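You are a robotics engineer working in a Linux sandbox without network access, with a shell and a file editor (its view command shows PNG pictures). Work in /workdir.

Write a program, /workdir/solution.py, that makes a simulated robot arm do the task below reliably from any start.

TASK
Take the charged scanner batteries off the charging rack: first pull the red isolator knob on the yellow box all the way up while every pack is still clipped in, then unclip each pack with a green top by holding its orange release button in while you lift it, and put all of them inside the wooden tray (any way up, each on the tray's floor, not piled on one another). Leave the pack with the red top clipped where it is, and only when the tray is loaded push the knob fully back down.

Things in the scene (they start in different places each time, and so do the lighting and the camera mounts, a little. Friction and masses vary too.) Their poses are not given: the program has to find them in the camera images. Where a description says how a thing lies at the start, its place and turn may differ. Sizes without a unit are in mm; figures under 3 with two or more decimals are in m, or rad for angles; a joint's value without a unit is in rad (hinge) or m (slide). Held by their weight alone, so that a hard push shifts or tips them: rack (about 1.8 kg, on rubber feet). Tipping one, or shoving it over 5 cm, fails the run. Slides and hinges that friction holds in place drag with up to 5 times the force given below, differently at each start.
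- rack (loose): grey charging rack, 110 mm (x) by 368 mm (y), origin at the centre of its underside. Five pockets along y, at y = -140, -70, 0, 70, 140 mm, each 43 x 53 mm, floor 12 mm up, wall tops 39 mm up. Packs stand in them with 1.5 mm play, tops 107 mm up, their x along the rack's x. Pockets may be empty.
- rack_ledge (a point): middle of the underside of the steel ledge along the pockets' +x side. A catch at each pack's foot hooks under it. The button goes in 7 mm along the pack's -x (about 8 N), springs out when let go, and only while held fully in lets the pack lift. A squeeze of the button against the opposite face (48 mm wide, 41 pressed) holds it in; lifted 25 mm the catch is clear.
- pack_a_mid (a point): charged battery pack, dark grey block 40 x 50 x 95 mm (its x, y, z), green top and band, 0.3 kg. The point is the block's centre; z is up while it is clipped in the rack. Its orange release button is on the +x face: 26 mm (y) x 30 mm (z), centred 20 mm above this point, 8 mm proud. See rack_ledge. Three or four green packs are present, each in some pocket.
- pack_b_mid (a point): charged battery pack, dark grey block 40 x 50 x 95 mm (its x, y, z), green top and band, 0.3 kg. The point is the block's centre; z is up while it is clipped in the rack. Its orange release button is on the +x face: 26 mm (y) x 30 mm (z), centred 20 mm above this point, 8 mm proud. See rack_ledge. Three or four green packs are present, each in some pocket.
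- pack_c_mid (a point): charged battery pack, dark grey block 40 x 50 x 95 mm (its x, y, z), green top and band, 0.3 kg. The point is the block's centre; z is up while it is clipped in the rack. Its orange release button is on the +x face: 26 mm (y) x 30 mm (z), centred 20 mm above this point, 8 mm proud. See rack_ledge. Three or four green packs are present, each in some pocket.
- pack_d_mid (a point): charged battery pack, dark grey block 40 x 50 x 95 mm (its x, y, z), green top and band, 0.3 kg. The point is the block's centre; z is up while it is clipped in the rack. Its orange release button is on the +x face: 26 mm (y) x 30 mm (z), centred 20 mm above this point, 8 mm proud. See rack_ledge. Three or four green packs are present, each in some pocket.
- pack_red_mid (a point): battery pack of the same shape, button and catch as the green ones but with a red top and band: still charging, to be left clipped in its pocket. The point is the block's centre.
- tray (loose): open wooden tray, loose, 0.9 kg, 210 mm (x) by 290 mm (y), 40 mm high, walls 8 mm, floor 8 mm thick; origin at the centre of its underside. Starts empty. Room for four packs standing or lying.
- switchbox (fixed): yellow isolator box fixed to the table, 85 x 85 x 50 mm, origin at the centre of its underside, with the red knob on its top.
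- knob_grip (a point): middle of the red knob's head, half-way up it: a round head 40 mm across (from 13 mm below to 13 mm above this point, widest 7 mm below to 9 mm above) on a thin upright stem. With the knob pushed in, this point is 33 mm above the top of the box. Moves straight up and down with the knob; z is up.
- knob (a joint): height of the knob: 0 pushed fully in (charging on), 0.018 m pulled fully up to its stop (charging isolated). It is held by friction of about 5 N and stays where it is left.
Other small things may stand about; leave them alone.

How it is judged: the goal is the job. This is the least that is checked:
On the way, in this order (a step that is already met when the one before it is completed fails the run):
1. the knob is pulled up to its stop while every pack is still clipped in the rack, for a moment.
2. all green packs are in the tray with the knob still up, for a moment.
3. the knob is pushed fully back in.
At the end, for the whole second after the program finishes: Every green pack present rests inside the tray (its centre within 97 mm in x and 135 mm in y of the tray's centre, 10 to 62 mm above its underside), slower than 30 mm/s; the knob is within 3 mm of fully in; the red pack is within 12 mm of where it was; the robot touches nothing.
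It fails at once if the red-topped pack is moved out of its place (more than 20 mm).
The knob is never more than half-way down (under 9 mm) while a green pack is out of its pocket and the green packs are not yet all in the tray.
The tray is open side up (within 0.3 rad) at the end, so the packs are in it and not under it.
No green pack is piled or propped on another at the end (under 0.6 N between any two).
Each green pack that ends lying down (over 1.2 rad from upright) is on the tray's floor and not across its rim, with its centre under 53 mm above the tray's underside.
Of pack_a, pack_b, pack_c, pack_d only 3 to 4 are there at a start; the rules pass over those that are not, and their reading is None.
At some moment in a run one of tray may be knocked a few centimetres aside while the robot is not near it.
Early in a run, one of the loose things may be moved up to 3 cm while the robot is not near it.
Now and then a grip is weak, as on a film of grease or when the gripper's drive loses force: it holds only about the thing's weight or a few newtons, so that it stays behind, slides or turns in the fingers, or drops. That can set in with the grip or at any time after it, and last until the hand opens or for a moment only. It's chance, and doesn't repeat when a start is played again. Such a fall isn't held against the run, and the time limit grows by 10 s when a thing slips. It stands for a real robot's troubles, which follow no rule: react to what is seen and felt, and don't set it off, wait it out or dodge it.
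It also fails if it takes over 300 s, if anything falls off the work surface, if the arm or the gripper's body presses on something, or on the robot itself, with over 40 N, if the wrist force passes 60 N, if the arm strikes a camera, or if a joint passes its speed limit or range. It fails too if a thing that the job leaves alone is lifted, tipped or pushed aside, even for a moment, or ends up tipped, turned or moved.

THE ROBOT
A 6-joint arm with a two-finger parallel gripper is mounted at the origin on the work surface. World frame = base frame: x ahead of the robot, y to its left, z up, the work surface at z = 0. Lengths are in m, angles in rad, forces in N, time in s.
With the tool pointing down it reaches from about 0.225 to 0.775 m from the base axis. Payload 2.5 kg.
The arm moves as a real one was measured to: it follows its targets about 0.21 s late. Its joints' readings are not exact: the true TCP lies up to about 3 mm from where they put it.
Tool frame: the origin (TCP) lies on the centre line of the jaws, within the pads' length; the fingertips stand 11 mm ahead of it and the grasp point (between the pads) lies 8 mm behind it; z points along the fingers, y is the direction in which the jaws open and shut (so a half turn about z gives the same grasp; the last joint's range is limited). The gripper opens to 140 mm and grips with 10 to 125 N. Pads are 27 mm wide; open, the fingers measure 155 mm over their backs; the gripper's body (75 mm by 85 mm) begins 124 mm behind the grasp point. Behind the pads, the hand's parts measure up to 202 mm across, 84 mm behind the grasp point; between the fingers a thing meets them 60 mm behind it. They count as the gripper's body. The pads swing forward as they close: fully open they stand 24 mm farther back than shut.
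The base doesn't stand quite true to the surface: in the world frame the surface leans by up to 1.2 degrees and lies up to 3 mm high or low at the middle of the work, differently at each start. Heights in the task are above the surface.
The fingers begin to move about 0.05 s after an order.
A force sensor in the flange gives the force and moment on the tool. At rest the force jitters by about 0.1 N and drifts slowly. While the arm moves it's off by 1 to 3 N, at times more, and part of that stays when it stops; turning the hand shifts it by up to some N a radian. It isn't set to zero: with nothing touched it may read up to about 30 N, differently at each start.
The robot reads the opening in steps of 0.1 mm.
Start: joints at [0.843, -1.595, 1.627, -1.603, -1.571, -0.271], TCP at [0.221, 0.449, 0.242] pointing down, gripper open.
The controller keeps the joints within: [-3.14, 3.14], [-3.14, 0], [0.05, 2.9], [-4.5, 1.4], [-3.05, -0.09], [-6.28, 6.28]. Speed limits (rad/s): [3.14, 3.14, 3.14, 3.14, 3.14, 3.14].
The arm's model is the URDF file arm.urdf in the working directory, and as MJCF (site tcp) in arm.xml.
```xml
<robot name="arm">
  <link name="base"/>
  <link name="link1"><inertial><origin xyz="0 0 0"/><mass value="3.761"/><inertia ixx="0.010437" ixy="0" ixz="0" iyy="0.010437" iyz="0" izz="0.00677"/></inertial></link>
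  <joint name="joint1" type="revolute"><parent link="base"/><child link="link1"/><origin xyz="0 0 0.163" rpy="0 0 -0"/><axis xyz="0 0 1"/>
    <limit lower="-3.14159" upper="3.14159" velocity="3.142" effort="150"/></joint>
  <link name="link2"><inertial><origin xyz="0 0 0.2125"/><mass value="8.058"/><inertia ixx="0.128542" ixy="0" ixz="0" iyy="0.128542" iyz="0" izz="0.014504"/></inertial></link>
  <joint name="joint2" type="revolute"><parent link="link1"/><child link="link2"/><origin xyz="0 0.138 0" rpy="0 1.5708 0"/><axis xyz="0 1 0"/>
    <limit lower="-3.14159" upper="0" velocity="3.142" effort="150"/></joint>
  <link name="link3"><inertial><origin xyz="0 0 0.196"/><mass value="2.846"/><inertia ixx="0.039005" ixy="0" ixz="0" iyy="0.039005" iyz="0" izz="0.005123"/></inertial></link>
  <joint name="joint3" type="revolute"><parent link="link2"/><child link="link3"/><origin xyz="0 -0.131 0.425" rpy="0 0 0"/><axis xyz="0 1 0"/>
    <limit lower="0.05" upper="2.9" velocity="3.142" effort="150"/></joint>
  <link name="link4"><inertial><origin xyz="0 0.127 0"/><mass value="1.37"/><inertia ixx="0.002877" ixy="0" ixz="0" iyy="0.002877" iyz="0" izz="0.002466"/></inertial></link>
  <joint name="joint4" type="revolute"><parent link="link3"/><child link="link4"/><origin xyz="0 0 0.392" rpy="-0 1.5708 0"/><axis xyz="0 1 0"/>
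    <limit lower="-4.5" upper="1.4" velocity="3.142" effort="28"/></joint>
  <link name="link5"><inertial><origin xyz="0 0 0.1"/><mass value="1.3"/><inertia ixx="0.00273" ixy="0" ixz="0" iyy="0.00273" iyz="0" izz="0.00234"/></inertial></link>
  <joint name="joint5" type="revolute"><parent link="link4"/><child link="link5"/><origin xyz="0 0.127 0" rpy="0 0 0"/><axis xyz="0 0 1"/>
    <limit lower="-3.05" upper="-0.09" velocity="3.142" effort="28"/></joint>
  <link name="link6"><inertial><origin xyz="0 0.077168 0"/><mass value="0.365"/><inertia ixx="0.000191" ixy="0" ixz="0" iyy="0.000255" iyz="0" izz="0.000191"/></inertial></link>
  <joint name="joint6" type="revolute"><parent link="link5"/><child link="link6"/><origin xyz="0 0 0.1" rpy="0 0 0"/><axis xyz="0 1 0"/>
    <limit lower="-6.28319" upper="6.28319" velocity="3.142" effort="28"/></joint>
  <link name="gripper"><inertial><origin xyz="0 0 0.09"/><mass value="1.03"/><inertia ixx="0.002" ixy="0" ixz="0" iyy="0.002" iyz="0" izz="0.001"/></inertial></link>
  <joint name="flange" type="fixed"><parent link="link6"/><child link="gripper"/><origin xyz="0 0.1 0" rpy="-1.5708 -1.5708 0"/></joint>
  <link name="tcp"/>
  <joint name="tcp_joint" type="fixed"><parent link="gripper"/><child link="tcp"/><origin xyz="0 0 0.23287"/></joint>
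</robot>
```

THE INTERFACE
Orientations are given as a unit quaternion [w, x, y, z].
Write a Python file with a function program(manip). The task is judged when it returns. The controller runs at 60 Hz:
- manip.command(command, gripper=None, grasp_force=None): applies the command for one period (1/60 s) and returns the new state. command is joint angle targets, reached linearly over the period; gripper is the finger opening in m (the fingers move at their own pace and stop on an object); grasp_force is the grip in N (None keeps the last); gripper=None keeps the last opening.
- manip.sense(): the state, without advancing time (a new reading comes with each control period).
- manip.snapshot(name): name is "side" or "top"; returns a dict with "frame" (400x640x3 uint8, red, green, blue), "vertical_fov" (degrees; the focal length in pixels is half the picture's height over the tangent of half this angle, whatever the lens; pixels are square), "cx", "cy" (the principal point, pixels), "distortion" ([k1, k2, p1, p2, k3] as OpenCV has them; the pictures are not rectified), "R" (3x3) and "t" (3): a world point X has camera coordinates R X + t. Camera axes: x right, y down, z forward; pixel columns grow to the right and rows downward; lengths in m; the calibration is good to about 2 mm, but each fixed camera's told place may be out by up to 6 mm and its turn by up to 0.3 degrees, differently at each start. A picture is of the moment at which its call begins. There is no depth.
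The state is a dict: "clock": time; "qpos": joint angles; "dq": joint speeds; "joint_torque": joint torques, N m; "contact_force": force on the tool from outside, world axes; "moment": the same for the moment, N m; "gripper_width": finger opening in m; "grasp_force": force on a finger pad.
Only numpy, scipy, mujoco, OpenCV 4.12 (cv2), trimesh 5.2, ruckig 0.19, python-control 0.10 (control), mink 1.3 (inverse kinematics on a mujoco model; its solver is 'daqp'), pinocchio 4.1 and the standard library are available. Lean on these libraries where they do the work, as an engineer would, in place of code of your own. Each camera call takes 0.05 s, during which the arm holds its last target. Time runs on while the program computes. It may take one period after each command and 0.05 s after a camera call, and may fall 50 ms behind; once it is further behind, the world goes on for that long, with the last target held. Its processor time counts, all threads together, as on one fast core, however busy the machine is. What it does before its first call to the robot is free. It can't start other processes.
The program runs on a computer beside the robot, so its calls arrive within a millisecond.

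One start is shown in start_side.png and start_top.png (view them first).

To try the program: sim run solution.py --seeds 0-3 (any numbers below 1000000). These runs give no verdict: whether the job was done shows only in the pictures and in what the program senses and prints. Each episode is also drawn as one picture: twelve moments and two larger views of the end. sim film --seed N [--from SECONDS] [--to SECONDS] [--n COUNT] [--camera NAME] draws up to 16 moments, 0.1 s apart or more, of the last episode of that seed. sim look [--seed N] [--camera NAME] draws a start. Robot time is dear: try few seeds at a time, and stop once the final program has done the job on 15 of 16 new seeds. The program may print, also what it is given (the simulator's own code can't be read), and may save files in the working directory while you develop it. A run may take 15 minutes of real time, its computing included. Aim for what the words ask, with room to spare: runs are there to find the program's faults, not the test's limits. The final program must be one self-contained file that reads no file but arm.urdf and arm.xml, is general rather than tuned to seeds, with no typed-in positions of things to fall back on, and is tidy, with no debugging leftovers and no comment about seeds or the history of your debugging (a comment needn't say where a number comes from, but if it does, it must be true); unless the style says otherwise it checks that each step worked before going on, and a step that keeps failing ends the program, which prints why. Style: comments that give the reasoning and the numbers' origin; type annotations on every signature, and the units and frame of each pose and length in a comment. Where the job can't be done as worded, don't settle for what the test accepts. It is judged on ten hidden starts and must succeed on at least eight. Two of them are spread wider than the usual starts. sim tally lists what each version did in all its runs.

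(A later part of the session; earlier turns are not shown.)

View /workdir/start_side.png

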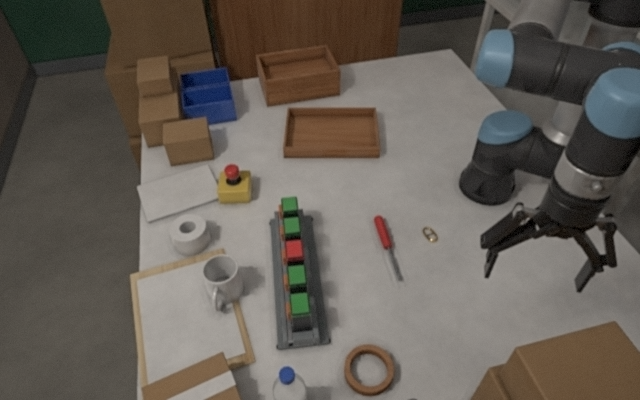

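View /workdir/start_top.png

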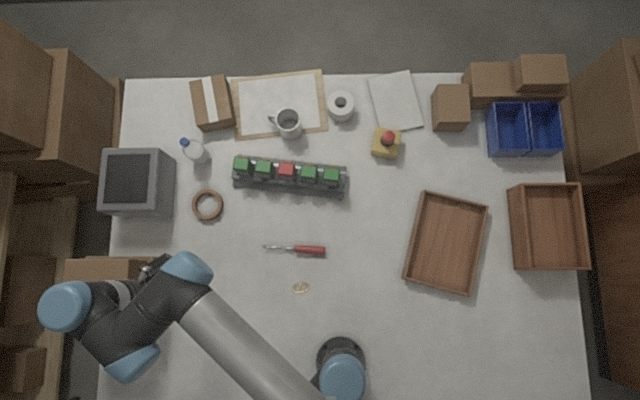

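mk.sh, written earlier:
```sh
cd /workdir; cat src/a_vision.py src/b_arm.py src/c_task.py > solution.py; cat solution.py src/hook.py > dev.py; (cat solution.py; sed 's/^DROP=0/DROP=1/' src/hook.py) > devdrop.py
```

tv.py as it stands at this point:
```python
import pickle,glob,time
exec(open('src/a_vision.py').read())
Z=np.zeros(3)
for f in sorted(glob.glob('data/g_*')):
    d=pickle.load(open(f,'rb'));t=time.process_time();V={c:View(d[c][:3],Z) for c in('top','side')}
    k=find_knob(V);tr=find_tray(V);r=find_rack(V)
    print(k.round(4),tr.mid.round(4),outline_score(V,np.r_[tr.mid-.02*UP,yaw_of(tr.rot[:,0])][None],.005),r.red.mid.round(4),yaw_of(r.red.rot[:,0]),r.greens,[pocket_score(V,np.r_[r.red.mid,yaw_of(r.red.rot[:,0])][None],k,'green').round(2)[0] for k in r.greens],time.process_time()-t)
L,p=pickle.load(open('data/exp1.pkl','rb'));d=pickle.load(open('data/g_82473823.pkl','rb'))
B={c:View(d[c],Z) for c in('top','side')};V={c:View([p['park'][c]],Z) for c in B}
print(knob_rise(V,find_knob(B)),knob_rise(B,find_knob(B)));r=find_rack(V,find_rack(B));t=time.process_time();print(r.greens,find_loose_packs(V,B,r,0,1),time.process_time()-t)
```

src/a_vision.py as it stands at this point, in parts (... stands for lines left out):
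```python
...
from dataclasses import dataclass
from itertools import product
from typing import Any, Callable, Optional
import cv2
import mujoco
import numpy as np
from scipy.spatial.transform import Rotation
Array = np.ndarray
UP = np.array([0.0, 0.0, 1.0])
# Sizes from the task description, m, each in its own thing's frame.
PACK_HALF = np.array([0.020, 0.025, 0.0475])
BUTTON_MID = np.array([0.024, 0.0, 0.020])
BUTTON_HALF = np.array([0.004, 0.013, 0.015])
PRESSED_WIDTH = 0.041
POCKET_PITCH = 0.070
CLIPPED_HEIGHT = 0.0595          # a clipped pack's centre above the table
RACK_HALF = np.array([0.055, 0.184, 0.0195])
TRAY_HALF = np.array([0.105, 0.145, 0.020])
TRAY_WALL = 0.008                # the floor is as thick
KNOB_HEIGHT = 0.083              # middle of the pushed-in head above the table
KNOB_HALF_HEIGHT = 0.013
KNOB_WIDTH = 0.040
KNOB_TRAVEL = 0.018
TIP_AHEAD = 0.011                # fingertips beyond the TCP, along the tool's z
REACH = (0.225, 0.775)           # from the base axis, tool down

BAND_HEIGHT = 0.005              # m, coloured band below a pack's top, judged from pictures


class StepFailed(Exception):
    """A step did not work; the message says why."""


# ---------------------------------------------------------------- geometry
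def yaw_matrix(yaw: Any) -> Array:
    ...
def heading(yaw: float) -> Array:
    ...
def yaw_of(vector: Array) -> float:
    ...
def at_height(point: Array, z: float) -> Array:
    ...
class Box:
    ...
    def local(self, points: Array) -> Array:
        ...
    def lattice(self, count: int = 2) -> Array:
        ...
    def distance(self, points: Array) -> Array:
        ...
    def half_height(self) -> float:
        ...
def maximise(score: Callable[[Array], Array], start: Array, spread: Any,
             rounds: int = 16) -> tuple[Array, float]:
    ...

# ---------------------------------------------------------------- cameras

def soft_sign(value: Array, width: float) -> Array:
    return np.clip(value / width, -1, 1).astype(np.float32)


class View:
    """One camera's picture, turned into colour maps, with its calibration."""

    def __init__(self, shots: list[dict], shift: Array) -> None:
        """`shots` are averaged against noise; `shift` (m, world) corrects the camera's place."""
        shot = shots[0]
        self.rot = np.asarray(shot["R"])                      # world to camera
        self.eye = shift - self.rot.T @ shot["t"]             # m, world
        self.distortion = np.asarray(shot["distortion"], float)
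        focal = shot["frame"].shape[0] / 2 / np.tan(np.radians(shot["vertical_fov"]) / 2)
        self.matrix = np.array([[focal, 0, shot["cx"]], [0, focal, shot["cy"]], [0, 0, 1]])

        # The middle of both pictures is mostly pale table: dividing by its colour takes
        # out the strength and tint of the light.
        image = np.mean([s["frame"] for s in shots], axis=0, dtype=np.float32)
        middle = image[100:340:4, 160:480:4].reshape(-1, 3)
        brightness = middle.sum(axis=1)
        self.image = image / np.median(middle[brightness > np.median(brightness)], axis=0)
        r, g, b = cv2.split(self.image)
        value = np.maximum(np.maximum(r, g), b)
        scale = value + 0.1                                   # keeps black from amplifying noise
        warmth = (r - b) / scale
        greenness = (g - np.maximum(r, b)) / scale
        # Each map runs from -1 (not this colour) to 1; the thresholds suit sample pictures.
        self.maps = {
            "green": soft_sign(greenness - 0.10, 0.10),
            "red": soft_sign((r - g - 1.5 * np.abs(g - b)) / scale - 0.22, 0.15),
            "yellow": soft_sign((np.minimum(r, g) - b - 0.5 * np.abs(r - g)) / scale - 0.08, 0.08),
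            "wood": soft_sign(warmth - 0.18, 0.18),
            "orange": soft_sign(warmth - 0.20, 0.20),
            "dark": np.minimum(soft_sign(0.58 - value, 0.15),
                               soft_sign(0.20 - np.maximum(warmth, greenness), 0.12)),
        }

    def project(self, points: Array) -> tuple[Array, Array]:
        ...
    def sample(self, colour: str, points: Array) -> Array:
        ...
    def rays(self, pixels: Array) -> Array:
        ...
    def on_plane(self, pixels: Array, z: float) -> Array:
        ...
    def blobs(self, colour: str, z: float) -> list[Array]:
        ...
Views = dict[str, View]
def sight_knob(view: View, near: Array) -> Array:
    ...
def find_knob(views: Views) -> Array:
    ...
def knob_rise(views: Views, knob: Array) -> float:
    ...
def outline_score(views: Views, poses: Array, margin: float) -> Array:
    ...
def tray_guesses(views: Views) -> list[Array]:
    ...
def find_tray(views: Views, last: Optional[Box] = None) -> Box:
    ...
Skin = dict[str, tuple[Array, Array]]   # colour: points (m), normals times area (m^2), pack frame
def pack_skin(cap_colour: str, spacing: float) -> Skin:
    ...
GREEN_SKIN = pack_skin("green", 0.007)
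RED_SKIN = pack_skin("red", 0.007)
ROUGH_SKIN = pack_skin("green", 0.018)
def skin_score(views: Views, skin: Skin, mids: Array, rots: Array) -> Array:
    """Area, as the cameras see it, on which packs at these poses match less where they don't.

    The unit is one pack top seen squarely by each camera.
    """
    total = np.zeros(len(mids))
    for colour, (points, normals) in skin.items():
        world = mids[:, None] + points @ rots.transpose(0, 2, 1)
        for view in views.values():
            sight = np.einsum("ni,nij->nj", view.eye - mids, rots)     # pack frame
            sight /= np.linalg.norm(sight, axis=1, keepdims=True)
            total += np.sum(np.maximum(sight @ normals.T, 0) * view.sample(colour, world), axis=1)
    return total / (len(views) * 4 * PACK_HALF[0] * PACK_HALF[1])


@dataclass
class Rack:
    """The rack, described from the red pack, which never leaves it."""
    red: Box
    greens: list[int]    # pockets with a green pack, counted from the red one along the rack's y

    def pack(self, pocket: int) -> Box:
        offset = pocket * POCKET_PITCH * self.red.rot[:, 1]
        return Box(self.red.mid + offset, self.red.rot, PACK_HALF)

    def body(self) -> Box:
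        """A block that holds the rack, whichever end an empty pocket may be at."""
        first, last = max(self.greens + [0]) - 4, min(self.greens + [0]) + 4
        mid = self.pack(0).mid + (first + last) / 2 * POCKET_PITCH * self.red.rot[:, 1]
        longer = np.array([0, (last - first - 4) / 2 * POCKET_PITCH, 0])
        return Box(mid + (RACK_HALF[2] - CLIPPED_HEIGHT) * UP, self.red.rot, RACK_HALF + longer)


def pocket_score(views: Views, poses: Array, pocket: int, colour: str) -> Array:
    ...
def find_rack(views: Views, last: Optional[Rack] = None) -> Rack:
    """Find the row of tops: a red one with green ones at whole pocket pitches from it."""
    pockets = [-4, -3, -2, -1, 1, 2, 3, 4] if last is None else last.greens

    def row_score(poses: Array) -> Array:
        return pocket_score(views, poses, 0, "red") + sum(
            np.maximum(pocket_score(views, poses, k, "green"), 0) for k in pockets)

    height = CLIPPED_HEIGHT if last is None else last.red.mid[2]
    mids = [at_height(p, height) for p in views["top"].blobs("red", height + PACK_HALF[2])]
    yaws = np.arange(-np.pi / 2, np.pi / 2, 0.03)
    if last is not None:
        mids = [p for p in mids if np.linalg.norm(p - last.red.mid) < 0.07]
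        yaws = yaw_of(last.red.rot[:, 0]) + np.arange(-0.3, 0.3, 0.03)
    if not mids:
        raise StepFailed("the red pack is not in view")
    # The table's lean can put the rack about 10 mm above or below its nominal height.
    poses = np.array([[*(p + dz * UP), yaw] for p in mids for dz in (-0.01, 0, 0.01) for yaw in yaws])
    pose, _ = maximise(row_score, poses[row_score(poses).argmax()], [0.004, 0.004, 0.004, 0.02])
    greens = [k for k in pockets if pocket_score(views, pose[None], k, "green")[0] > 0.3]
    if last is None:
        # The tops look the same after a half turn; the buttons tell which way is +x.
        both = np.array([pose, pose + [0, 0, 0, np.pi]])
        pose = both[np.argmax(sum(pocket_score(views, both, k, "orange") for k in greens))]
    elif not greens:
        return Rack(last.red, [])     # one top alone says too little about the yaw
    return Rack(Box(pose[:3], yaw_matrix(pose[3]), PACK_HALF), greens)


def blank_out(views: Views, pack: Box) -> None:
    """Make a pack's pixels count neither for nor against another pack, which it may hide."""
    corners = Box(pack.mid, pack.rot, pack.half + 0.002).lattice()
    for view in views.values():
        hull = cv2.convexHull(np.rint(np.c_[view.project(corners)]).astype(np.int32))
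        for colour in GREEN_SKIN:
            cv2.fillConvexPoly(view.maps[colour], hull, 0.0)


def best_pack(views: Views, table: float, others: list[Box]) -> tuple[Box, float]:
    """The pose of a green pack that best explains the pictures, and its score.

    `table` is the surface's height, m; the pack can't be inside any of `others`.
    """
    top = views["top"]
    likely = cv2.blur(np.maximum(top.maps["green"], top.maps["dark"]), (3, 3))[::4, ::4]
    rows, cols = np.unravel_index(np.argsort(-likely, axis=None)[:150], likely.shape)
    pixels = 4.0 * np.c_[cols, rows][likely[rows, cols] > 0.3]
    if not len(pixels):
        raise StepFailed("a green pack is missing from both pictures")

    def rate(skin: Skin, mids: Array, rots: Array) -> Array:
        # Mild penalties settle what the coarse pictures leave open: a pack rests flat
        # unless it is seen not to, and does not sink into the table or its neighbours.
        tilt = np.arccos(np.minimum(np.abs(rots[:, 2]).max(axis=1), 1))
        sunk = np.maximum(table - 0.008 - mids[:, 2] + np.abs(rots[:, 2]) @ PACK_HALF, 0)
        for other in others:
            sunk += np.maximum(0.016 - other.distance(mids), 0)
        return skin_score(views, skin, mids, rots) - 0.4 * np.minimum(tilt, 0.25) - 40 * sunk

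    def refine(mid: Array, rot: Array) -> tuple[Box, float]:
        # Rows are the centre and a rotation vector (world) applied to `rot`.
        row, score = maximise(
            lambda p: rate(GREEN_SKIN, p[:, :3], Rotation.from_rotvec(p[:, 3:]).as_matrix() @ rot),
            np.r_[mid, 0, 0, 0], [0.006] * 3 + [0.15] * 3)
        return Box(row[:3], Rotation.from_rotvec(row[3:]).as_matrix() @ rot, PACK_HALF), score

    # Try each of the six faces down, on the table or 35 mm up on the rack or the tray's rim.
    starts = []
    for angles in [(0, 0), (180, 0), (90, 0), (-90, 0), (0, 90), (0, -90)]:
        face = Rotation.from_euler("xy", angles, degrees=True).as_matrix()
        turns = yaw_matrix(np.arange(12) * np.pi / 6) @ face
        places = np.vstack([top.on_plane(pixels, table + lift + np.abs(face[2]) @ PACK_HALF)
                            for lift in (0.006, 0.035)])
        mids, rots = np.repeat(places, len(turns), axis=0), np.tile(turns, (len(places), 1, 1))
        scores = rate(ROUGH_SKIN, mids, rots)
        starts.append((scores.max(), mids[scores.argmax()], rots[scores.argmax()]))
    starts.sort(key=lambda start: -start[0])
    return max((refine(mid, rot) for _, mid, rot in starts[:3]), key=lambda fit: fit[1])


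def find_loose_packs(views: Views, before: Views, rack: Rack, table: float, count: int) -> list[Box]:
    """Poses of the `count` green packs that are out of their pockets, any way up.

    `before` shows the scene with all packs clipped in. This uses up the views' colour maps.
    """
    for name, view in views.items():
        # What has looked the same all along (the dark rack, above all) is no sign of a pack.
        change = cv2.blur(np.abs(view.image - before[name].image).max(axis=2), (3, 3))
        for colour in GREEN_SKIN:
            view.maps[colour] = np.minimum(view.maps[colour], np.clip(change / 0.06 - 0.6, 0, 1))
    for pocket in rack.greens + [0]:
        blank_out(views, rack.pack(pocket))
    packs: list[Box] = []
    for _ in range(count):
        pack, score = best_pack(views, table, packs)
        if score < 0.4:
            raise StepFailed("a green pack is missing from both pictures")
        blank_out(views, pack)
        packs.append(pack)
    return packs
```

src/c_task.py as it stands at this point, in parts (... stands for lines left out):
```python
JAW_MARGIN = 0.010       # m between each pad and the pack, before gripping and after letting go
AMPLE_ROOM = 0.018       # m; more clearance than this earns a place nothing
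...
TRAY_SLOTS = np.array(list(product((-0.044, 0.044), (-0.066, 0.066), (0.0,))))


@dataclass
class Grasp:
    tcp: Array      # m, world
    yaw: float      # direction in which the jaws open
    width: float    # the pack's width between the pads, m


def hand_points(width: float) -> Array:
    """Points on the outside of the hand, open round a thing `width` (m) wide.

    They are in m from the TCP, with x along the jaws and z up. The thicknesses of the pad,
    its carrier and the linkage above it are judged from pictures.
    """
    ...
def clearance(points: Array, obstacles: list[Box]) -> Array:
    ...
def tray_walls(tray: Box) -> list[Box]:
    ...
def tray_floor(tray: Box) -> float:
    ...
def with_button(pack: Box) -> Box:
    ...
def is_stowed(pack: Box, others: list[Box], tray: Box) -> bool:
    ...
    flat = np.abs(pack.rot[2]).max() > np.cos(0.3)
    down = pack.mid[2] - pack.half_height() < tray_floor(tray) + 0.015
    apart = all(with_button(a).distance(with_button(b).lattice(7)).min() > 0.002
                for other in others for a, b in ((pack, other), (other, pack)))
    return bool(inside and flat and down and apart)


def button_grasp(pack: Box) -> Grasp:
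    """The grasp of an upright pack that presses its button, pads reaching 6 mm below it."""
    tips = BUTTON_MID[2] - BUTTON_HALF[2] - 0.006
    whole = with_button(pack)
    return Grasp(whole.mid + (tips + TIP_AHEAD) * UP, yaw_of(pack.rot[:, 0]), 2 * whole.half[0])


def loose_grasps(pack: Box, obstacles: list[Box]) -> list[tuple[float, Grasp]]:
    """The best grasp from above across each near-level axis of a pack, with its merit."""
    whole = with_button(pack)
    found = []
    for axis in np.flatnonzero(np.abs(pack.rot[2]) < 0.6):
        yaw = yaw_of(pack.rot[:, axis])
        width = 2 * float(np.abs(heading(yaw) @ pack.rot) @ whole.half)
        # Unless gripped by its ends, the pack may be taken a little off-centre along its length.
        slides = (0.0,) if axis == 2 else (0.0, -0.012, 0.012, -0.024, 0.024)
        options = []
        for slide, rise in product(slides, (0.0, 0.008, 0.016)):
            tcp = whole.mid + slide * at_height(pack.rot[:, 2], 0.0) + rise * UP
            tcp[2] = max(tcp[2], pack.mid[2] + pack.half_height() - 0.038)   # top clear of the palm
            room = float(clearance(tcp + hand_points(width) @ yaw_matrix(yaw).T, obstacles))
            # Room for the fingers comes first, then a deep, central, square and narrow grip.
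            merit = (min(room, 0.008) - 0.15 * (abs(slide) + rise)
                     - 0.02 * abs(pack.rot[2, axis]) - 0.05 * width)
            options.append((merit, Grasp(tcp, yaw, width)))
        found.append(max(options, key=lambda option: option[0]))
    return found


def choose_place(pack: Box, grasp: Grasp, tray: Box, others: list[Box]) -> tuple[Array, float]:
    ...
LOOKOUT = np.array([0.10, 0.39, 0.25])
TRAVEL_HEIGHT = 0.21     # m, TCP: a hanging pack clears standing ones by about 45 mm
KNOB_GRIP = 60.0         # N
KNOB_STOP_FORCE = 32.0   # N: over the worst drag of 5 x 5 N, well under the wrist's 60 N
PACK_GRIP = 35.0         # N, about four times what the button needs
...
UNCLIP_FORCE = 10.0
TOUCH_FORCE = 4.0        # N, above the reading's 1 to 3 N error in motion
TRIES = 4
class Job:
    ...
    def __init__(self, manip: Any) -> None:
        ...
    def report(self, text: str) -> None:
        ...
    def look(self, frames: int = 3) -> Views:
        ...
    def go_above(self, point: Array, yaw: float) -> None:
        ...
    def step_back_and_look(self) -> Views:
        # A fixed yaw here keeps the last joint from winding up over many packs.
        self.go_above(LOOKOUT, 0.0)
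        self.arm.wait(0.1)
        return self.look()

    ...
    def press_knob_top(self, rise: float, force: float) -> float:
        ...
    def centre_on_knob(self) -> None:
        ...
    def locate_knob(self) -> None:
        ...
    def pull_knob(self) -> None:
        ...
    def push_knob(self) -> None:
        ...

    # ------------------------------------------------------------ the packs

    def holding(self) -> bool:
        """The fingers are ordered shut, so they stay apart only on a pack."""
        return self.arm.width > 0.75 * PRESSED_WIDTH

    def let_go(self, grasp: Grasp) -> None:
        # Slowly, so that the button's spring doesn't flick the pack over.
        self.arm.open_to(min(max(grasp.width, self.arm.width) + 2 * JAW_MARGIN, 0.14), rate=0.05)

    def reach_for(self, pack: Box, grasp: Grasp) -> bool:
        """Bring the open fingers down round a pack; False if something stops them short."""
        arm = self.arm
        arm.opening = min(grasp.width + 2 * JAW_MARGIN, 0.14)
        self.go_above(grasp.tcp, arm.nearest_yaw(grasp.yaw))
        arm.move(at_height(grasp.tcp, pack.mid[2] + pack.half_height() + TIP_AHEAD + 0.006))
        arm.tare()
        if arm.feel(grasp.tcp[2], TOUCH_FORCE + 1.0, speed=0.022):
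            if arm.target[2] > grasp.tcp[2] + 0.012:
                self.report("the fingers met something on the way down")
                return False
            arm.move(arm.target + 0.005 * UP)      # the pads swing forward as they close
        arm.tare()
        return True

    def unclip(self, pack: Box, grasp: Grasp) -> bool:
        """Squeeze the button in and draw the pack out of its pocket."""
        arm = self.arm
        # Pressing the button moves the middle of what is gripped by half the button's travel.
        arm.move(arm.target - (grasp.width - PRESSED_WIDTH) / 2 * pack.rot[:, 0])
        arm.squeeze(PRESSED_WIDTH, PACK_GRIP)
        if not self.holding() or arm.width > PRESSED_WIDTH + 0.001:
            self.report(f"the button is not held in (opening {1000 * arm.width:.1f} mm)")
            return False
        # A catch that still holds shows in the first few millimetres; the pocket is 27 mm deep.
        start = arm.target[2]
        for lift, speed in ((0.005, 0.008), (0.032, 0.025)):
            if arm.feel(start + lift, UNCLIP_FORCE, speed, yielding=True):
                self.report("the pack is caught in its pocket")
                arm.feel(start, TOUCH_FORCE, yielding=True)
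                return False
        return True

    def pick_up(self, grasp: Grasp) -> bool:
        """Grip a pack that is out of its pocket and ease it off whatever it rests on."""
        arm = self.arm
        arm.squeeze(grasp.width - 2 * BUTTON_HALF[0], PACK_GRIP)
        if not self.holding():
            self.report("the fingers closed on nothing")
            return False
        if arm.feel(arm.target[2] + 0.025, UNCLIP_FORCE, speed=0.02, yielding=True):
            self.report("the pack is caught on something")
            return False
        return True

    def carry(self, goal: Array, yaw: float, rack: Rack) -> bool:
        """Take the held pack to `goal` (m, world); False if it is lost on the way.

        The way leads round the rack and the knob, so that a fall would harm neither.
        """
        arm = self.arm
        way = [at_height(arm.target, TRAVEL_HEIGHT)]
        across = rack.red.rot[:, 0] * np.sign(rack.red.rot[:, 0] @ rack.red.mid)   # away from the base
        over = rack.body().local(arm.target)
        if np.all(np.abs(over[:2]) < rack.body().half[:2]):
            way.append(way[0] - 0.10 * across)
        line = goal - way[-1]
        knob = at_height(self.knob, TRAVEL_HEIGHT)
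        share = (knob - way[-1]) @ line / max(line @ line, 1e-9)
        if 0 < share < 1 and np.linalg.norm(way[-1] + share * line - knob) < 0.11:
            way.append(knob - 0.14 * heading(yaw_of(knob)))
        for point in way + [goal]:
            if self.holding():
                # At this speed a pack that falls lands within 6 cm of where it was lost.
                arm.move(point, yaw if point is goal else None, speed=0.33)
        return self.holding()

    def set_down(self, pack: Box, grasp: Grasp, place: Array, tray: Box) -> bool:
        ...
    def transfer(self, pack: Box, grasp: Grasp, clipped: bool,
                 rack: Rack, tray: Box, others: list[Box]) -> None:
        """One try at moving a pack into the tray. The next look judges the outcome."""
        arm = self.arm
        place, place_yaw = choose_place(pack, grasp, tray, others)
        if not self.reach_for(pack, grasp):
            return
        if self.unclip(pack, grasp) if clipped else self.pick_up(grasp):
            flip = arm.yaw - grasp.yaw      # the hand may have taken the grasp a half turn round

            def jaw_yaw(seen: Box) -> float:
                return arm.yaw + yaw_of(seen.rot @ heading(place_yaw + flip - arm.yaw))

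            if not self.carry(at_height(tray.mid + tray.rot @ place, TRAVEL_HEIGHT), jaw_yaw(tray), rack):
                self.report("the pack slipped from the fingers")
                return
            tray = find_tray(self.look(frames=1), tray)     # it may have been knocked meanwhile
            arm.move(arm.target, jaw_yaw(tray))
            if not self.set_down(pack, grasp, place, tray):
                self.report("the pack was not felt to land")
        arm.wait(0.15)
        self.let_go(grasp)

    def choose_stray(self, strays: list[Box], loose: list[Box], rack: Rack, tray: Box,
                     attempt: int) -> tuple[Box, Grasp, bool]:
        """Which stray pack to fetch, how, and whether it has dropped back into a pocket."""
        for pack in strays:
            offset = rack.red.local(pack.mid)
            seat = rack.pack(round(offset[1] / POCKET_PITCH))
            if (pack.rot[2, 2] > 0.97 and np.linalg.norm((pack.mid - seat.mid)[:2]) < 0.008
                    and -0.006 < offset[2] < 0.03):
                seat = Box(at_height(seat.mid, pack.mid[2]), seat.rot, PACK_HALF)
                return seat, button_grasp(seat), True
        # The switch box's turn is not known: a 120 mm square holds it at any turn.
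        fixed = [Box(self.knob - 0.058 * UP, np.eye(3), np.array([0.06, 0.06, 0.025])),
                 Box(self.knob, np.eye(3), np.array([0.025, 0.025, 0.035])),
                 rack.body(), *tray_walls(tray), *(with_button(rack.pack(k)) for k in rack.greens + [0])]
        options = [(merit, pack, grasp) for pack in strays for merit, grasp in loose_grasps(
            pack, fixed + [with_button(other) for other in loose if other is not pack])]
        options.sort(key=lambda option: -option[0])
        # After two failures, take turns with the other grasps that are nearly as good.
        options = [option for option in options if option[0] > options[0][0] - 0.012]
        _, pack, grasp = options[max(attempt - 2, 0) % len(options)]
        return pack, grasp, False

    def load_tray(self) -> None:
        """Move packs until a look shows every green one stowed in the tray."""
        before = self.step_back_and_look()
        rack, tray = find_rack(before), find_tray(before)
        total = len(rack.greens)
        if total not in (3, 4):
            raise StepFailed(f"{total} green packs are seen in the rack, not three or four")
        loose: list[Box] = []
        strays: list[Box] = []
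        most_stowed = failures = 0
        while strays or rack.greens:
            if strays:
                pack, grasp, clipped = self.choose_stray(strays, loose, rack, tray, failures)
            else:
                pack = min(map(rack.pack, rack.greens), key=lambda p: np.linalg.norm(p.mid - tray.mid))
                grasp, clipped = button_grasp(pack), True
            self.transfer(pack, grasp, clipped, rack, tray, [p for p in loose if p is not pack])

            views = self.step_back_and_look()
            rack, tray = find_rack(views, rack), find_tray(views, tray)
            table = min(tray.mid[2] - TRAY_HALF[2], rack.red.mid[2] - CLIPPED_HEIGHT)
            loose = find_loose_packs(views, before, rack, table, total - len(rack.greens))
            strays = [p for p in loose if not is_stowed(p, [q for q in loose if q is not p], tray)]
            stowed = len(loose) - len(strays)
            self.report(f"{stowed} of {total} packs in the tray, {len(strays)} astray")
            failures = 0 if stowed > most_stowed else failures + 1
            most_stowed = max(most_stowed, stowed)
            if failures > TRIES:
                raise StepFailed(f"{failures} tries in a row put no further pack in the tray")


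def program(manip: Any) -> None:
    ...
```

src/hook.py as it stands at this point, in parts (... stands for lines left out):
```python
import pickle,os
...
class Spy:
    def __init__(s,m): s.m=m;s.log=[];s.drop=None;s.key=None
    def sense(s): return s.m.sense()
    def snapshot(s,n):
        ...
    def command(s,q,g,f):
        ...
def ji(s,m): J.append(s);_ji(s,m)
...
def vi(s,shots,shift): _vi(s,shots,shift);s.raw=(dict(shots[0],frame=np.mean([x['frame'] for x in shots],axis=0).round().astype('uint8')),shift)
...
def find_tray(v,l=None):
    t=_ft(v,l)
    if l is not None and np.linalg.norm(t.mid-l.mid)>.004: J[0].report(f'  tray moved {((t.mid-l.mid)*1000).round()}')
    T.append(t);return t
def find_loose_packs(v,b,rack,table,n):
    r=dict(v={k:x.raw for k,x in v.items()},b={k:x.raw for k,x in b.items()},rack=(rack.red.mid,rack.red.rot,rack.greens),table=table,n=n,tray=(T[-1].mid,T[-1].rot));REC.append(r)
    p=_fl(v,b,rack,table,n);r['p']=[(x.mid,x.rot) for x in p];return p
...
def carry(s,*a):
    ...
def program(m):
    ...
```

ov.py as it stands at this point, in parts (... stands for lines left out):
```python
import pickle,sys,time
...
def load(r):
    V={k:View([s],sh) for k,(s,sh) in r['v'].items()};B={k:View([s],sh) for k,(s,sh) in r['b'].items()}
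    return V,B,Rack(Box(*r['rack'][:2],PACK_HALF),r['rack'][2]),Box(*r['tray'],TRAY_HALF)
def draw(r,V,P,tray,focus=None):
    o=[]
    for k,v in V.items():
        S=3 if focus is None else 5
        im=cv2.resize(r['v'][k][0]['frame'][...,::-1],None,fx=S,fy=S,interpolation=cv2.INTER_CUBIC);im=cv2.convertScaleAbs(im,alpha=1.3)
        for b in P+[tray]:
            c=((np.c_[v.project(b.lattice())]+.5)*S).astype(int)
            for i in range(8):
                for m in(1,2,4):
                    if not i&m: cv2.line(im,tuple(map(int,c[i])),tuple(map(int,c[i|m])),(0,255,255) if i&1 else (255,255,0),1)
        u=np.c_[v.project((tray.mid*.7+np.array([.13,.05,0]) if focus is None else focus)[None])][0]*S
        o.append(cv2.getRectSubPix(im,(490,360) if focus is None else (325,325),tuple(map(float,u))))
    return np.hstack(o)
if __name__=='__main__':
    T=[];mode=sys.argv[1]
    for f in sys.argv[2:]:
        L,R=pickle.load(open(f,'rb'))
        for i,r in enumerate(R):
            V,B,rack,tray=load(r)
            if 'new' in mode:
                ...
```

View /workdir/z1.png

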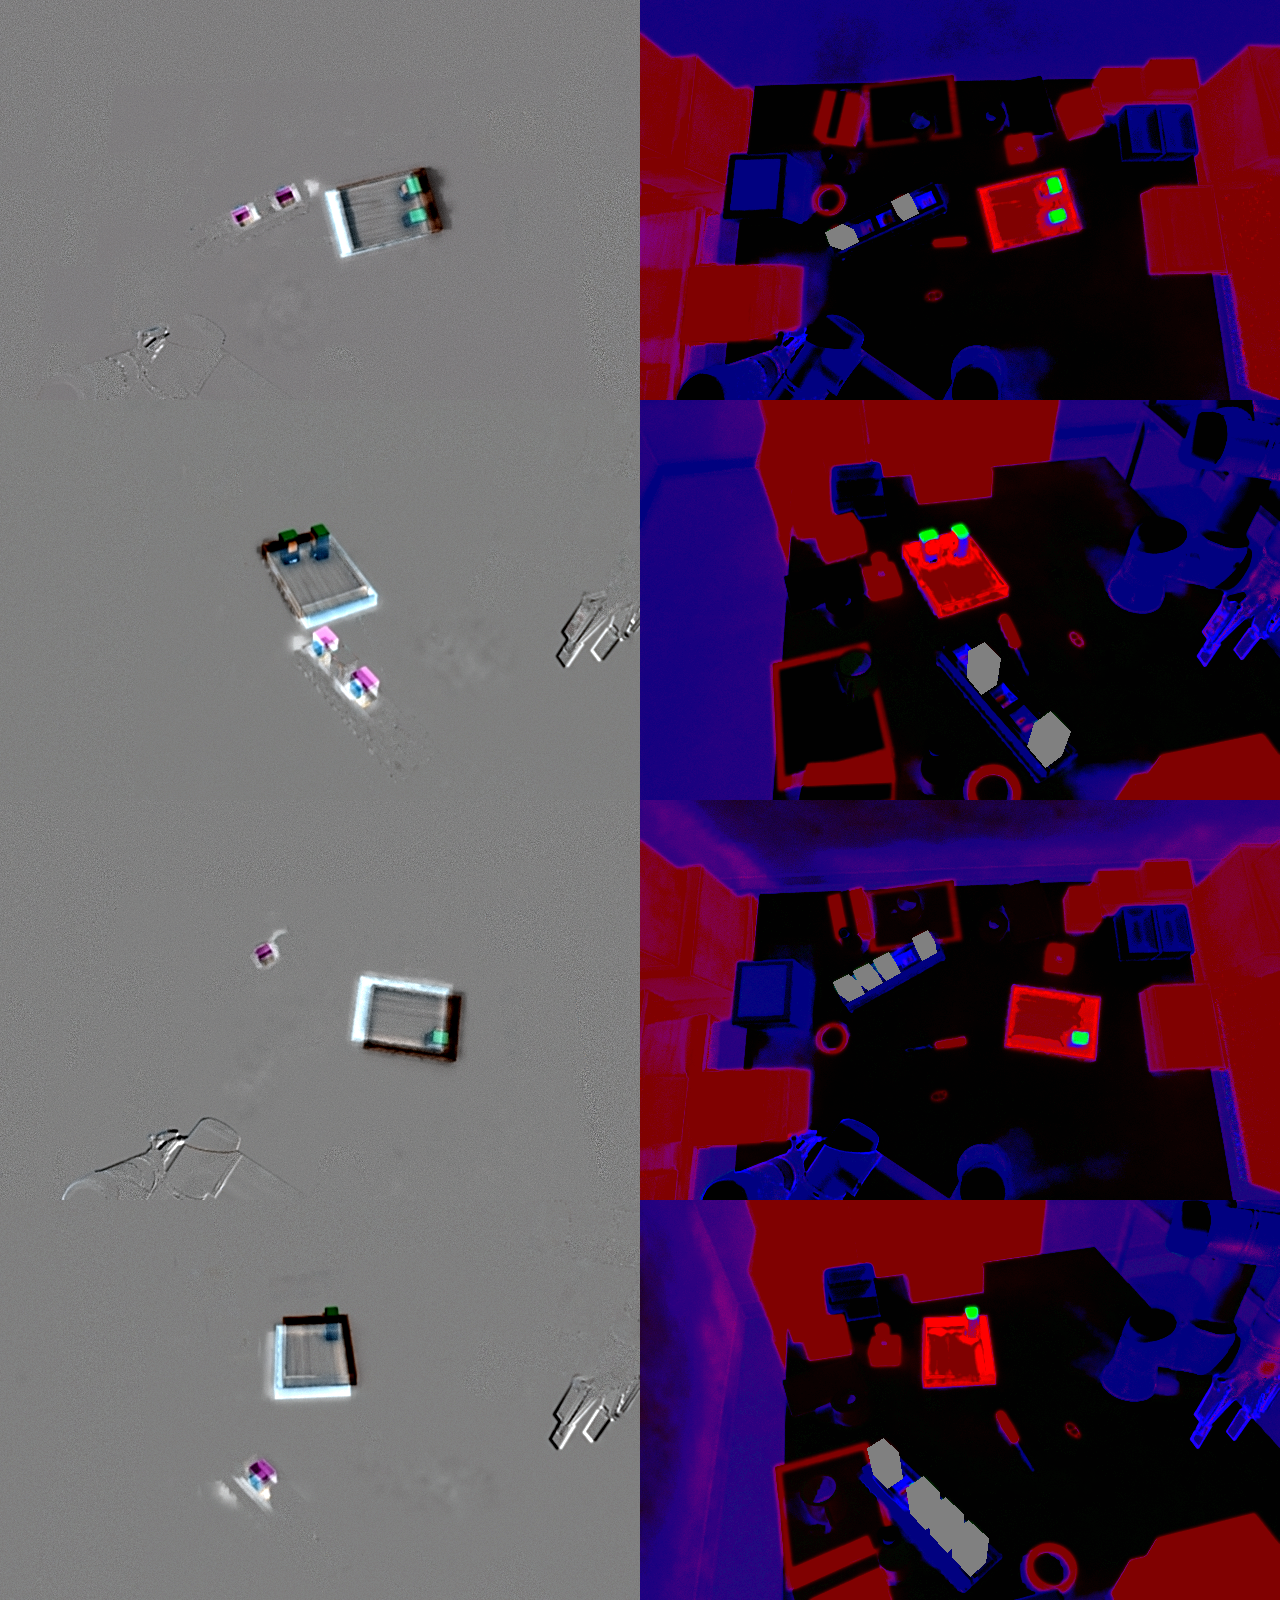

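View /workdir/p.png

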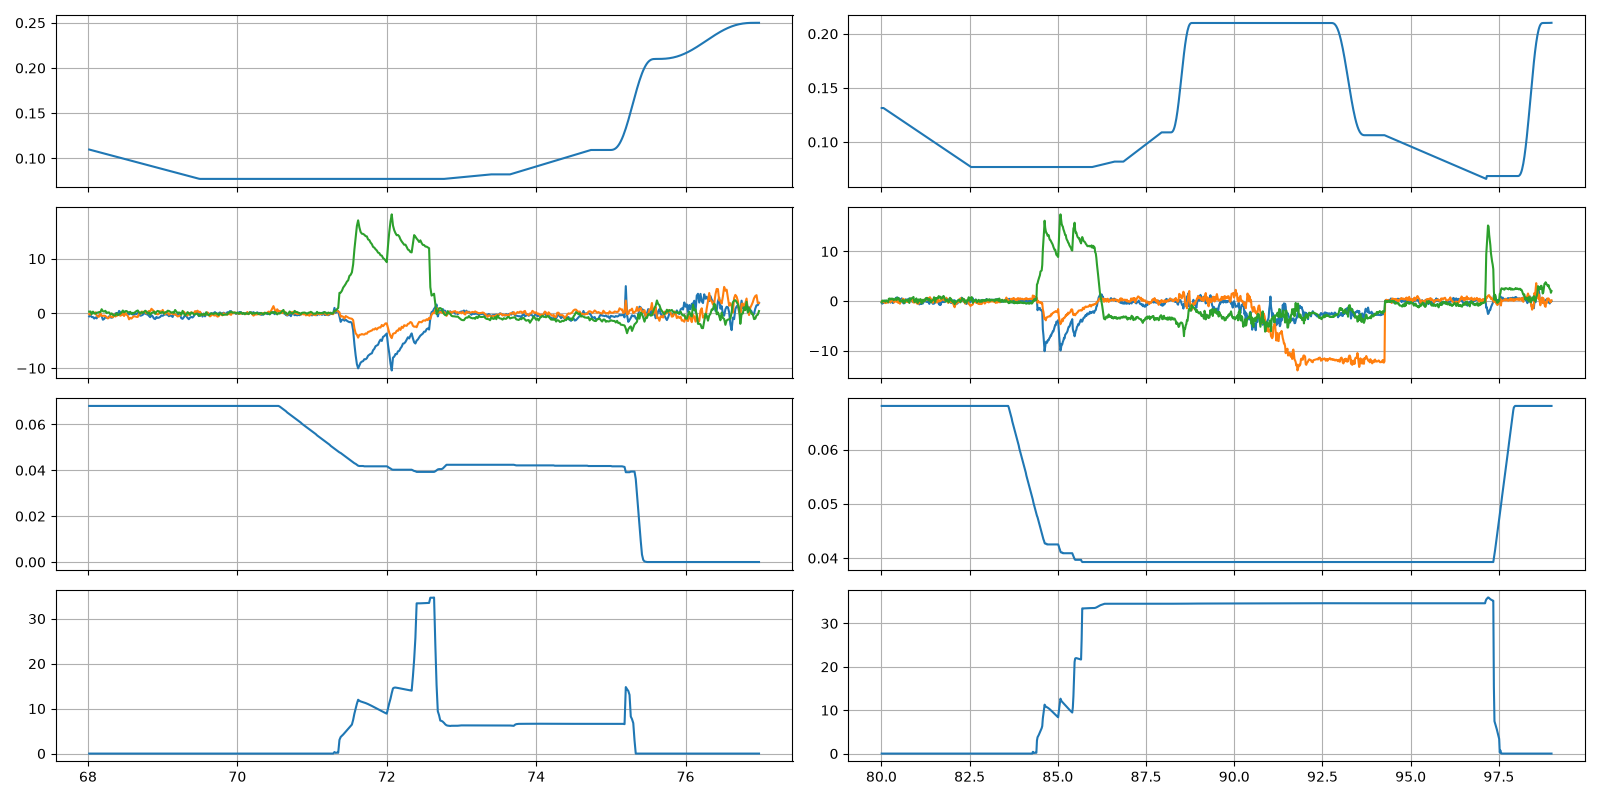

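```bash
cd /workdir; cat > ed.py <<'E'
def edit(f,*pairs):
    s=open(f).read()
    for a,b in pairs:
        assert s.count(a)==1,(s.count(a),a)
        s=s.replace(a,b)
    open(f,'w').write(s)
E
python3 - <<'E'
from ed import edit
edit('src/a_vision.py',
('''class View:
''','''def over_half_peak(tint: Array, faintest: float, reach: int) -> Array:
    """-1 to 1, crossing 0 where a tint is half its peak within `reach` pixels.

    The cameras smear colour over a few pixels and haze weakens it; half the peak is the
    true edge either way. Peaks below `faintest` don't count.
    """
    peak = np.maximum(cv2.dilate(tint, np.ones((2 * reach + 1,) * 2, np.uint8)), faintest)
    return soft_sign(tint / peak - 0.5, 0.3)


class View:
'''),
('''        greenness = (g - np.maximum(r, b)) / scale
''','''        green = over_half_peak(g - np.maximum(r, b), 0.07, 3)
        warm = over_half_peak(r - b, 0.16, 8)
'''),
('soft_sign(greenness - 0.10, 0.10)','green'),
('''soft_sign(warmth - 0.20, 0.20),
            "dark": np.minimum(soft_sign(0.58 - value, 0.15),
                               soft_sign(0.20 - np.maximum(warmth, greenness), 0.12)),
''','''np.minimum(warm, 0.5),                  # wood is warm too, so it proves less
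            "dark": np.minimum(soft_sign(0.60 - value, 0.15), -np.maximum(warm, green)),
'''),
('''        warmth = (r - b) / scale
''',''),('soft_sign(warmth - 0.18','soft_sign((r - b) / scale - 0.18'),
('''def blank_out(views: Views, pack: Box) -> None:
    """Make a pack's pixels count neither for nor against another pack, which it may hide."""
    corners = Box(pack.mid, pack.rot, pack.half + 0.002).lattice()
    for view in views.values():
        hull = cv2.convexHull(np.rint(np.c_[view.project(corners)]).astype(np.int32))
        for colour in GREEN_SKIN:
            cv2.fillConvexPoly(view.maps[colour], hull, 0.0)


def best_pack(views: Views, table: float, others: list[Box]) -> tuple[Box, float]:''',
'''def pack_pixels(view: View, pack: Box) -> Array:
    """Mask of the pixels that a pack covers."""
    corners = Box(pack.mid, pack.rot, pack.half + 0.002).lattice()
    hull = cv2.convexHull(np.rint(np.c_[view.project(corners)]).astype(np.int32))
    return cv2.fillConvexPoly(np.zeros(view.image.shape[:2], np.uint8), hull, 1) > 0


def blank_out(views: Views, pack: Box) -> None:
    """Make a pack's pixels count neither for nor against another pack, which it may hide."""
    for view in views.values():
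        covered = pack_pixels(view, pack)
        for colour in GREEN_SKIN:
            view.maps[colour][covered] = 0.0


def best_pack(views: Views, table: float, rack: Box, others: list[Box]) -> tuple[Box, float]:'''),
("the pack can't be inside any of `others`.","the pack can't be inside `rack` or any of `others`."),
('''    likely = cv2.blur(np.maximum(top.maps["green"], top.maps["dark"]), (3, 3))[::4, ::4]
    rows, cols = np.unravel_index(np.argsort(-likely, axis=None)[:150], likely.shape)
    pixels = 4.0 * np.c_[cols, rows][likely[rows, cols] > 0.3]
    if not len(pixels):
        raise StepFailed("a green pack is missing from both pictures")
''','''    # Search from the most pack-like of every fourth pixel (about 11 mm) that is within reach.
    grid = np.mgrid[:top.image.shape[1]:4, :top.image.shape[0]:4].reshape(2, -1).T
    grid = grid[np.linalg.norm(top.on_plane(grid, 0.1)[:, :2], axis=1) < REACH[1] + 0.03]
    likely = cv2.blur(np.maximum(2 * top.maps["green"], top.maps["dark"]), (3, 3))[grid[:, 1], grid[:, 0]]
    pixels = grid[np.argsort(-likely)[:np.clip(np.sum(likely > 0.25), 20, 160)]]
'''),
('''        for other in others:
            sunk += np.maximum(0.016 - other.distance(mids), 0)
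        return skin_score(views, skin, mids, rots) - 0.4 * np.minimum(tilt, 0.25) - 40 * sunk
''','''        sunk += np.maximum(0.010 - rack.distance(mids), 0)
        core = mids[:, None] + np.array([-0.027, 0, 0.027])[:, None] * rots[:, None, :, 2]
        for other in others:
            sunk += np.maximum(0.016 - other.distance(core).min(axis=1), 0)
        # Green counts twice: shadows are dark too, but nothing else on the table is green.
        match = skin_score(views, skin, mids, rots) + skin_score(views, {"green": skin["green"]}, mids, rots)
        return match - 0.6 * np.minimum(tilt, 0.25) - 60 * sunk
'''),
('''def find_loose_packs(views: Views, before: Views, rack: Rack, table: float, count: int) -> list[Box]:
    """Poses of the `count` green packs that are out of their pockets, any way up.

    `before` shows the scene with all packs clipped in. This uses up the views' colour maps.
    """
    for name, view in views.items():
        # What has looked the same all along (the dark rack, above all) is no sign of a pack.
        change = cv2.blur(np.abs(view.image - before[name].image).max(axis=2), (3, 3))
        for colour in GREEN_SKIN:
            view.maps[colour] = np.minimum(view.maps[colour], np.clip(change / 0.06 - 0.6, 0, 1))
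    for pocket in rack.greens + [0]:
        blank_out(views, rack.pack(pocket))
    packs: list[Box] = []
    for _ in range(count):
        pack, score = best_pack(views, table, packs)
        if score < 0.4:''','''def find_loose_packs(views: Views, before: Views, rack: Rack, table: float) -> list[Box]:
    """Poses of the green packs that are out of their pockets, any way up.

    `before` shows the scene with all packs clipped in. This uses up the views' colour maps.
    """
    for name, view in views.items():
        # Neither what was as dark all along nor an emptied pocket is a sign of a pack.
        darkening = cv2.blur((before[name].image - view.image).mean(axis=2), (3, 3))
        new = np.clip(np.maximum(darkening / 0.06 - 0.6, -before[name].maps["dark"]), 0, 1)
        for pocket in rack.emptied:
            new[pack_pixels(view, rack.pack(pocket))] = 0.0
        view.maps["dark"] = np.minimum(view.maps["dark"], new)
    clipped = [rack.pack(pocket) for pocket in rack.greens + [0]]
    for pack in clipped:
        blank_out(views, pack)
    packs: list[Box] = []
    for _ in rack.emptied:
        pack, score = best_pack(views, table, rack.block(RACK_WALLS_HALF), clipped + packs)
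        if score < 0.4:'''),
('''along the rack's y
''','''along the rack's y
    emptied: list[int]   # pockets whose green pack has been taken out
'''),
('''    def body(self) -> Box:
        """A block that holds the rack, whichever end an empty pocket may be at."""
        first, last = max(self.greens + [0]) - 4, min(self.greens + [0]) + 4
        mid = self.pack(0).mid +''','''    def block(self, half: Array) -> Box:
        """A part of the rack that stands on the table, given its half sizes (m, rack frame).

        If the packs leave open which end an empty pocket is at, it covers both.
        """
        known = self.greens + self.emptied + [0]
        first, last = max(known) - 4, min(known) + 4
        mid = self.red.mid +'''),
('(RACK_HALF[2] - CLIPPED_HEIGHT) * UP, self.red.rot, RACK_HALF + longer','(half[2] - CLIPPED_HEIGHT) * UP, self.red.rot, half + longer'),
('RACK_HALF = np.array([0.055, 0.184, 0.0195])','RACK_BASE_HALF = np.array([0.055, 0.184, 0.006])'),
('''BAND_HEIGHT = 0.005              # m, coloured band below a pack's top, judged from pictures
''','''# Sizes judged from pictures, m.
BAND_HEIGHT = 0.005              # the coloured band below a pack's top
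RACK_WALLS_HALF = np.array([0.036, 0.174, 0.0195])    # the pockets' walls and ledge, rack frame
'''),
('''    elif not greens:
        return Rack(last.red, [])     # one top alone says too little about the yaw
    return Rack(Box(pose[:3], yaw_matrix(pose[3]), PACK_HALF), greens)
''','''    elif not greens:
        pose[3] = yaw_of(last.red.rot[:, 0])     # one top alone says too little about the yaw
    emptied = [] if last is None else [k for k in pockets if k not in greens]
    return Rack(Box(pose[:3], yaw_matrix(pose[3]), PACK_HALF), greens, emptied)
'''),
('if last is None else last.greens\n','if last is None else last.greens + last.emptied\n'),
('''        both = np.array([pose, pose + [0, 0, 0, np.pi]])
        pose = both[np.argmax(sum(pocket_score(views, both, k, "orange") for k in greens))]
''','''        turned = pose + [0, 0, 0, np.pi]
        if sum(pocket_score(views, turned[None], -k, "orange")[0]
               - pocket_score(views, pose[None], k, "orange")[0] for k in greens) > 0:
            pose, greens = turned, [-k for k in greens]
'''),
)
edit('src/c_task.py',
('''    width: float    # the pack's width between the pads, m
''','''    width: float    # the pack's width between the pads, m
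    entry: float    # TCP height, m, world, below which the hand might touch something
'''),
('''yaw_of(pack.rot[:, 0]), 2 * whole.half[0])
''','''yaw_of(pack.rot[:, 0]), 2 * whole.half[0],
                 height_over(pack))
'''),
('''def button_grasp(''','''def height_over(box: Box) -> float:
    """TCP height, m, world, with the fingertips 6 mm above a block's highest point."""
    return float(box.mid[2] + box.half_height() + TIP_AHEAD + 0.006)


def button_grasp('''),
('''            room = float(clearance(tcp + hand_points(width) @ yaw_matrix(yaw).T, obstacles))
''','''            hand = tcp + hand_points(width) @ yaw_matrix(yaw).T
            room = float(clearance(hand, obstacles))
            near = [box for box in obstacles if box.distance(hand).min() < 0.012]
'''),
('Grasp(tcp, yaw, width)))','Grasp(tcp, yaw, width, max(map(height_over, near + [whole])))))'),
('def reach_for(self, pack: Box, grasp','def reach_for(self, grasp'),('self.reach_for(pack, grasp)','self.reach_for(grasp)'),
('pack.mid[2] + pack.half_height() + TIP_AHEAD + 0.006))','grasp.entry))'),
('''        # A fixed yaw here keeps the last joint from winding up over many packs.
        self.go_above(LOOKOUT, 0.0)
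        self.arm.wait(0.1)
        return self.look()
''','''        """Pictures of the whole work, taken while nothing moves."""
        # A fixed yaw here keeps the last joint from winding up over many packs.
        self.go_above(LOOKOUT, 0.0)
        self.arm.opening = 0.07
        for _ in range(TRIES):
            self.arm.wait(SETTLE_TIME)
            views = self.look()
            change = np.abs(self.look(frames=1)["top"].image - views["top"].image).max(axis=2)
            if np.sum(cv2.blur(change, (3, 3)) > 0.12) < 30:
                break
        return views
'''),
('''        over = rack.body().local(arm.target)
        if np.all(np.abs(over[:2]) < rack.body().half[:2]):
''','''        base = rack.block(RACK_BASE_HALF)
        if base.distance(at_height(arm.target, base.mid[2])) < 0:
'''),
('''                 rack.body(), *tray_walls(tray), *(''','''                 rack.block(RACK_BASE_HALF), rack.block(RACK_WALLS_HALF), *tray_walls(tray),
                 *('''),
('rack, table, total - len(rack.greens))','rack, table)'),
('''        for lift, speed in ((0.005, 0.008), (0.032, 0.025)):
            if arm.feel(start + lift, UNCLIP_FORCE, speed, yielding=True):
                self.report("the pack is caught in its pocket")
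''','''        for lift, speed in ((0.005, 0.008), (0.032, 0.025)):
            caught = arm.feel(start + lift, UNCLIP_FORCE, speed, yielding=True)
            if caught or not self.grip_is_firm():
                self.report("the pack is caught in its pocket" if caught else "the grip is weak")
'''),
('''        if arm.feel(arm.target[2] + 0.025, UNCLIP_FORCE, speed=0.02, yielding=True):
            self.report("the pack is caught on something")
''','''        start = arm.target[2]
        caught = arm.feel(start + 0.025, UNCLIP_FORCE, speed=0.02, yielding=True)
        if caught or not self.grip_is_firm():
            self.report("the pack is caught on something" if caught else "the grip is weak")
            arm.feel(start, TOUCH_FORCE, yielding=True)
'''),
('''    def let_go(''','''    def grip_is_firm(self) -> bool:
        return self.holding() and self.arm.state["grasp_force"] > PACK_GRIP / 2

    def let_go('''),
)
edit('src/hook.py',('def find_loose_packs(v,b,rack,table,n)','def find_loose_packs(v,b,rack,table)'),('rack.greens),table=table,n=n','rack.greens,rack.emptied),table=table'),('rack,table,n);','rack,table);'),
("    T.append(t);","    sc=outline_score(v,np.r_[t.mid-.02*UP,yaw_of(t.rot[:,0])][None],.005)[0]\n    if sc<.35: J[0].report(f'  tray score {sc:.2f}')\n    T.append(t);"))
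edit('ov.py',("r['rack'][2])","*r['rack'][2:])"),(",r['n'])",")"),("if __name__","_b=best_pack;SC=[]\ndef best_pack(*a):\n    p,s=_b(*a);SC.append(round(s,2));return p,s\nif __name__"),("    if T:","    print(SC)\n    if T:"))
import pickle
for k,g in((33866,[-1,1,3]),(54927,[1,2,3,4]),(74008,[-4,-3,-1]),(36523,[-1,1,3])):
    L,R=pickle.load(open(f'data/r0_{k}.pkl','rb'))
    for r in R:r['rack']=(*r['rack'][:3],[x for x in g if x not in r['rack'][2]])
    pickle.dump((L,R),open(f'data/r0_{k}.pkl','wb'))
E
sh mk.sh; time python3 ov.py new data/r0_*; sed -i '$d' tv.py; python3 tv.py
```

```text
data/r0_33866.pkl 0 [([-46.0, -46.0, 49.0], [0.04, -0.01, 1.0], True)]
data/r0_33866.pkl 1 [([-47.0, -56.0, 44.0], [0.0, 0.0, 1.0], True)]
data/r0_33866.pkl 2 [([-48.0, -58.0, 42.0], [0.02, 0.0, 1.0], True)]
data/r0_33866.pkl 3 [([41.0, -70.0, 42.0], [0.04, -0.01, 1.0], True), ([-49.0, -57.0, 41.0], [0.03, -0.0, 1.0], True)]
data/r0_33866.pkl 4 [([-48.0, -57.0, 41.0], [0.04, 0.01, 1.0], True), ([41.0, -70.0, 42.0], [0.05, -0.01, 1.0], True)]
data/r0_33866.pkl 5 [([-49.0, -58.0, 41.0], [0.04, 0.01, 1.0], True), ([41.0, -70.0, 42.0], [0.04, -0.01, 1.0], True)]
data/r0_36523.pkl 0 [([-12.0, -92.0, 40.0], [0.01, -0.0, 1.0], True)]
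data/r0_36523.pkl 1 [([-12.0, -92.0, 39.0], [0.02, -0.01, 1.0], True), ([-48.0, 69.0, 36.0], [0.02, -0.0, 1.0], True)]
data/r0_36523.pkl 2 [([-12.0, -92.0, 39.0], [0.01, -0.0, 1.0], True), ([43.0, 71.0, 38.0], [0.05, -0.04, 1.0], True), ([-45.0, 69.0, 36.0], [0.02, 0.02, 1.0], True)]
data/r0_54927.pkl 0 [([48.0, 74.0, 36.0], [-0.0, -0.0, 1.0], True)]
data/r0_54927.pkl 1 [([48.0, 74.0, 37.0], [0.0, -0.0, 1.0], True)]
data/r0_54927.pkl 2 [([48.0, 74.0, 37.0], [-0.0, 0.0, 1.0], True)]
data/r0_54927.pkl 3 [([48.0, 74.0, 37.0], [-0.0, 0.0, 1.0], True)]
data/r0_54927.pkl 4 [([48.0, 74.0, 37.0], [0.0, 0.0, 1.0], True)]
data/r0_74008.pkl 0 [([-48.0, -67.0, 36.0], [-0.0, 0.0, 1.0], True)]
data/r0_74008.pkl 1 [([44.0, -65.0, 37.0], [0.0, 0.0, 1.0], True), ([-47.0, -61.0, 35.0], [0.0, 0.0, 1.0], True)]
data/r0_74008.pkl 2 [([-48.0, -61.0, 34.0], [0.0, 0.0, 1.0], True), ([43.0, -66.0, 35.0], [0.0, 0.0, 1.0], True), ([-47.0, 66.0, 36.0], [0.01, 0.0, 1.0], True)]
[0.81, 1.18, 1.17, 1.2, 1.15, 1.16, 1.18, 1.16, 1.19, 1.41, 1.44, 1.32, 1.42, 1.44, 1.22, 0.93, 0.91, 0.92, 0.93, 0.91, 1.45, 1.42, 1.49, 1.52, 1.41, 1.42]
[ 0.6363 -0.0034  0.0732] [ 5.339e-01 -2.642e-01  4.000e-04] [0.60538173] [0.5482 0.4079 0.0542] -0.16723287558107292 [-4, -3, -1] [np.float64(0.44), np.float64(0.45), np.float64(0.52)] 0.9517637950000001
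[ 0.6355 -0.1043  0.0799] [ 0.3848 -0.1953  0.0082] [0.52248356] [0.4972 0.1326 0.0532] -0.2514083902753973 [-1, 1, 3] [np.float64(0.43), np.float64(0.46), np.float64(0.53)] 0.8760044619999998
[ 0.6471 -0.2812  0.0867] [ 0.4681 -0.2103  0.0221] [0.46295986] [0.7011 0.1558 0.0557] 0.4998187591353953 [1, 2, 3, 4] [np.float64(0.35), np.float64(0.38), np.float64(0.44), np.float64(0.37)] 0.9281352780000001
[ 0.6866 -0.1629  0.0804] [ 0.4713 -0.1422  0.017 ] [0.52503623] [0.4904 0.2064 0.066 ] 0.4152436162850856 [-1, 1, 3] [np.float64(0.39), np.float64(0.41), np.float64(0.45)] 0.9970400369999997

real	0m9.543s
user	0m16.374s
sys	0m0.256s
```

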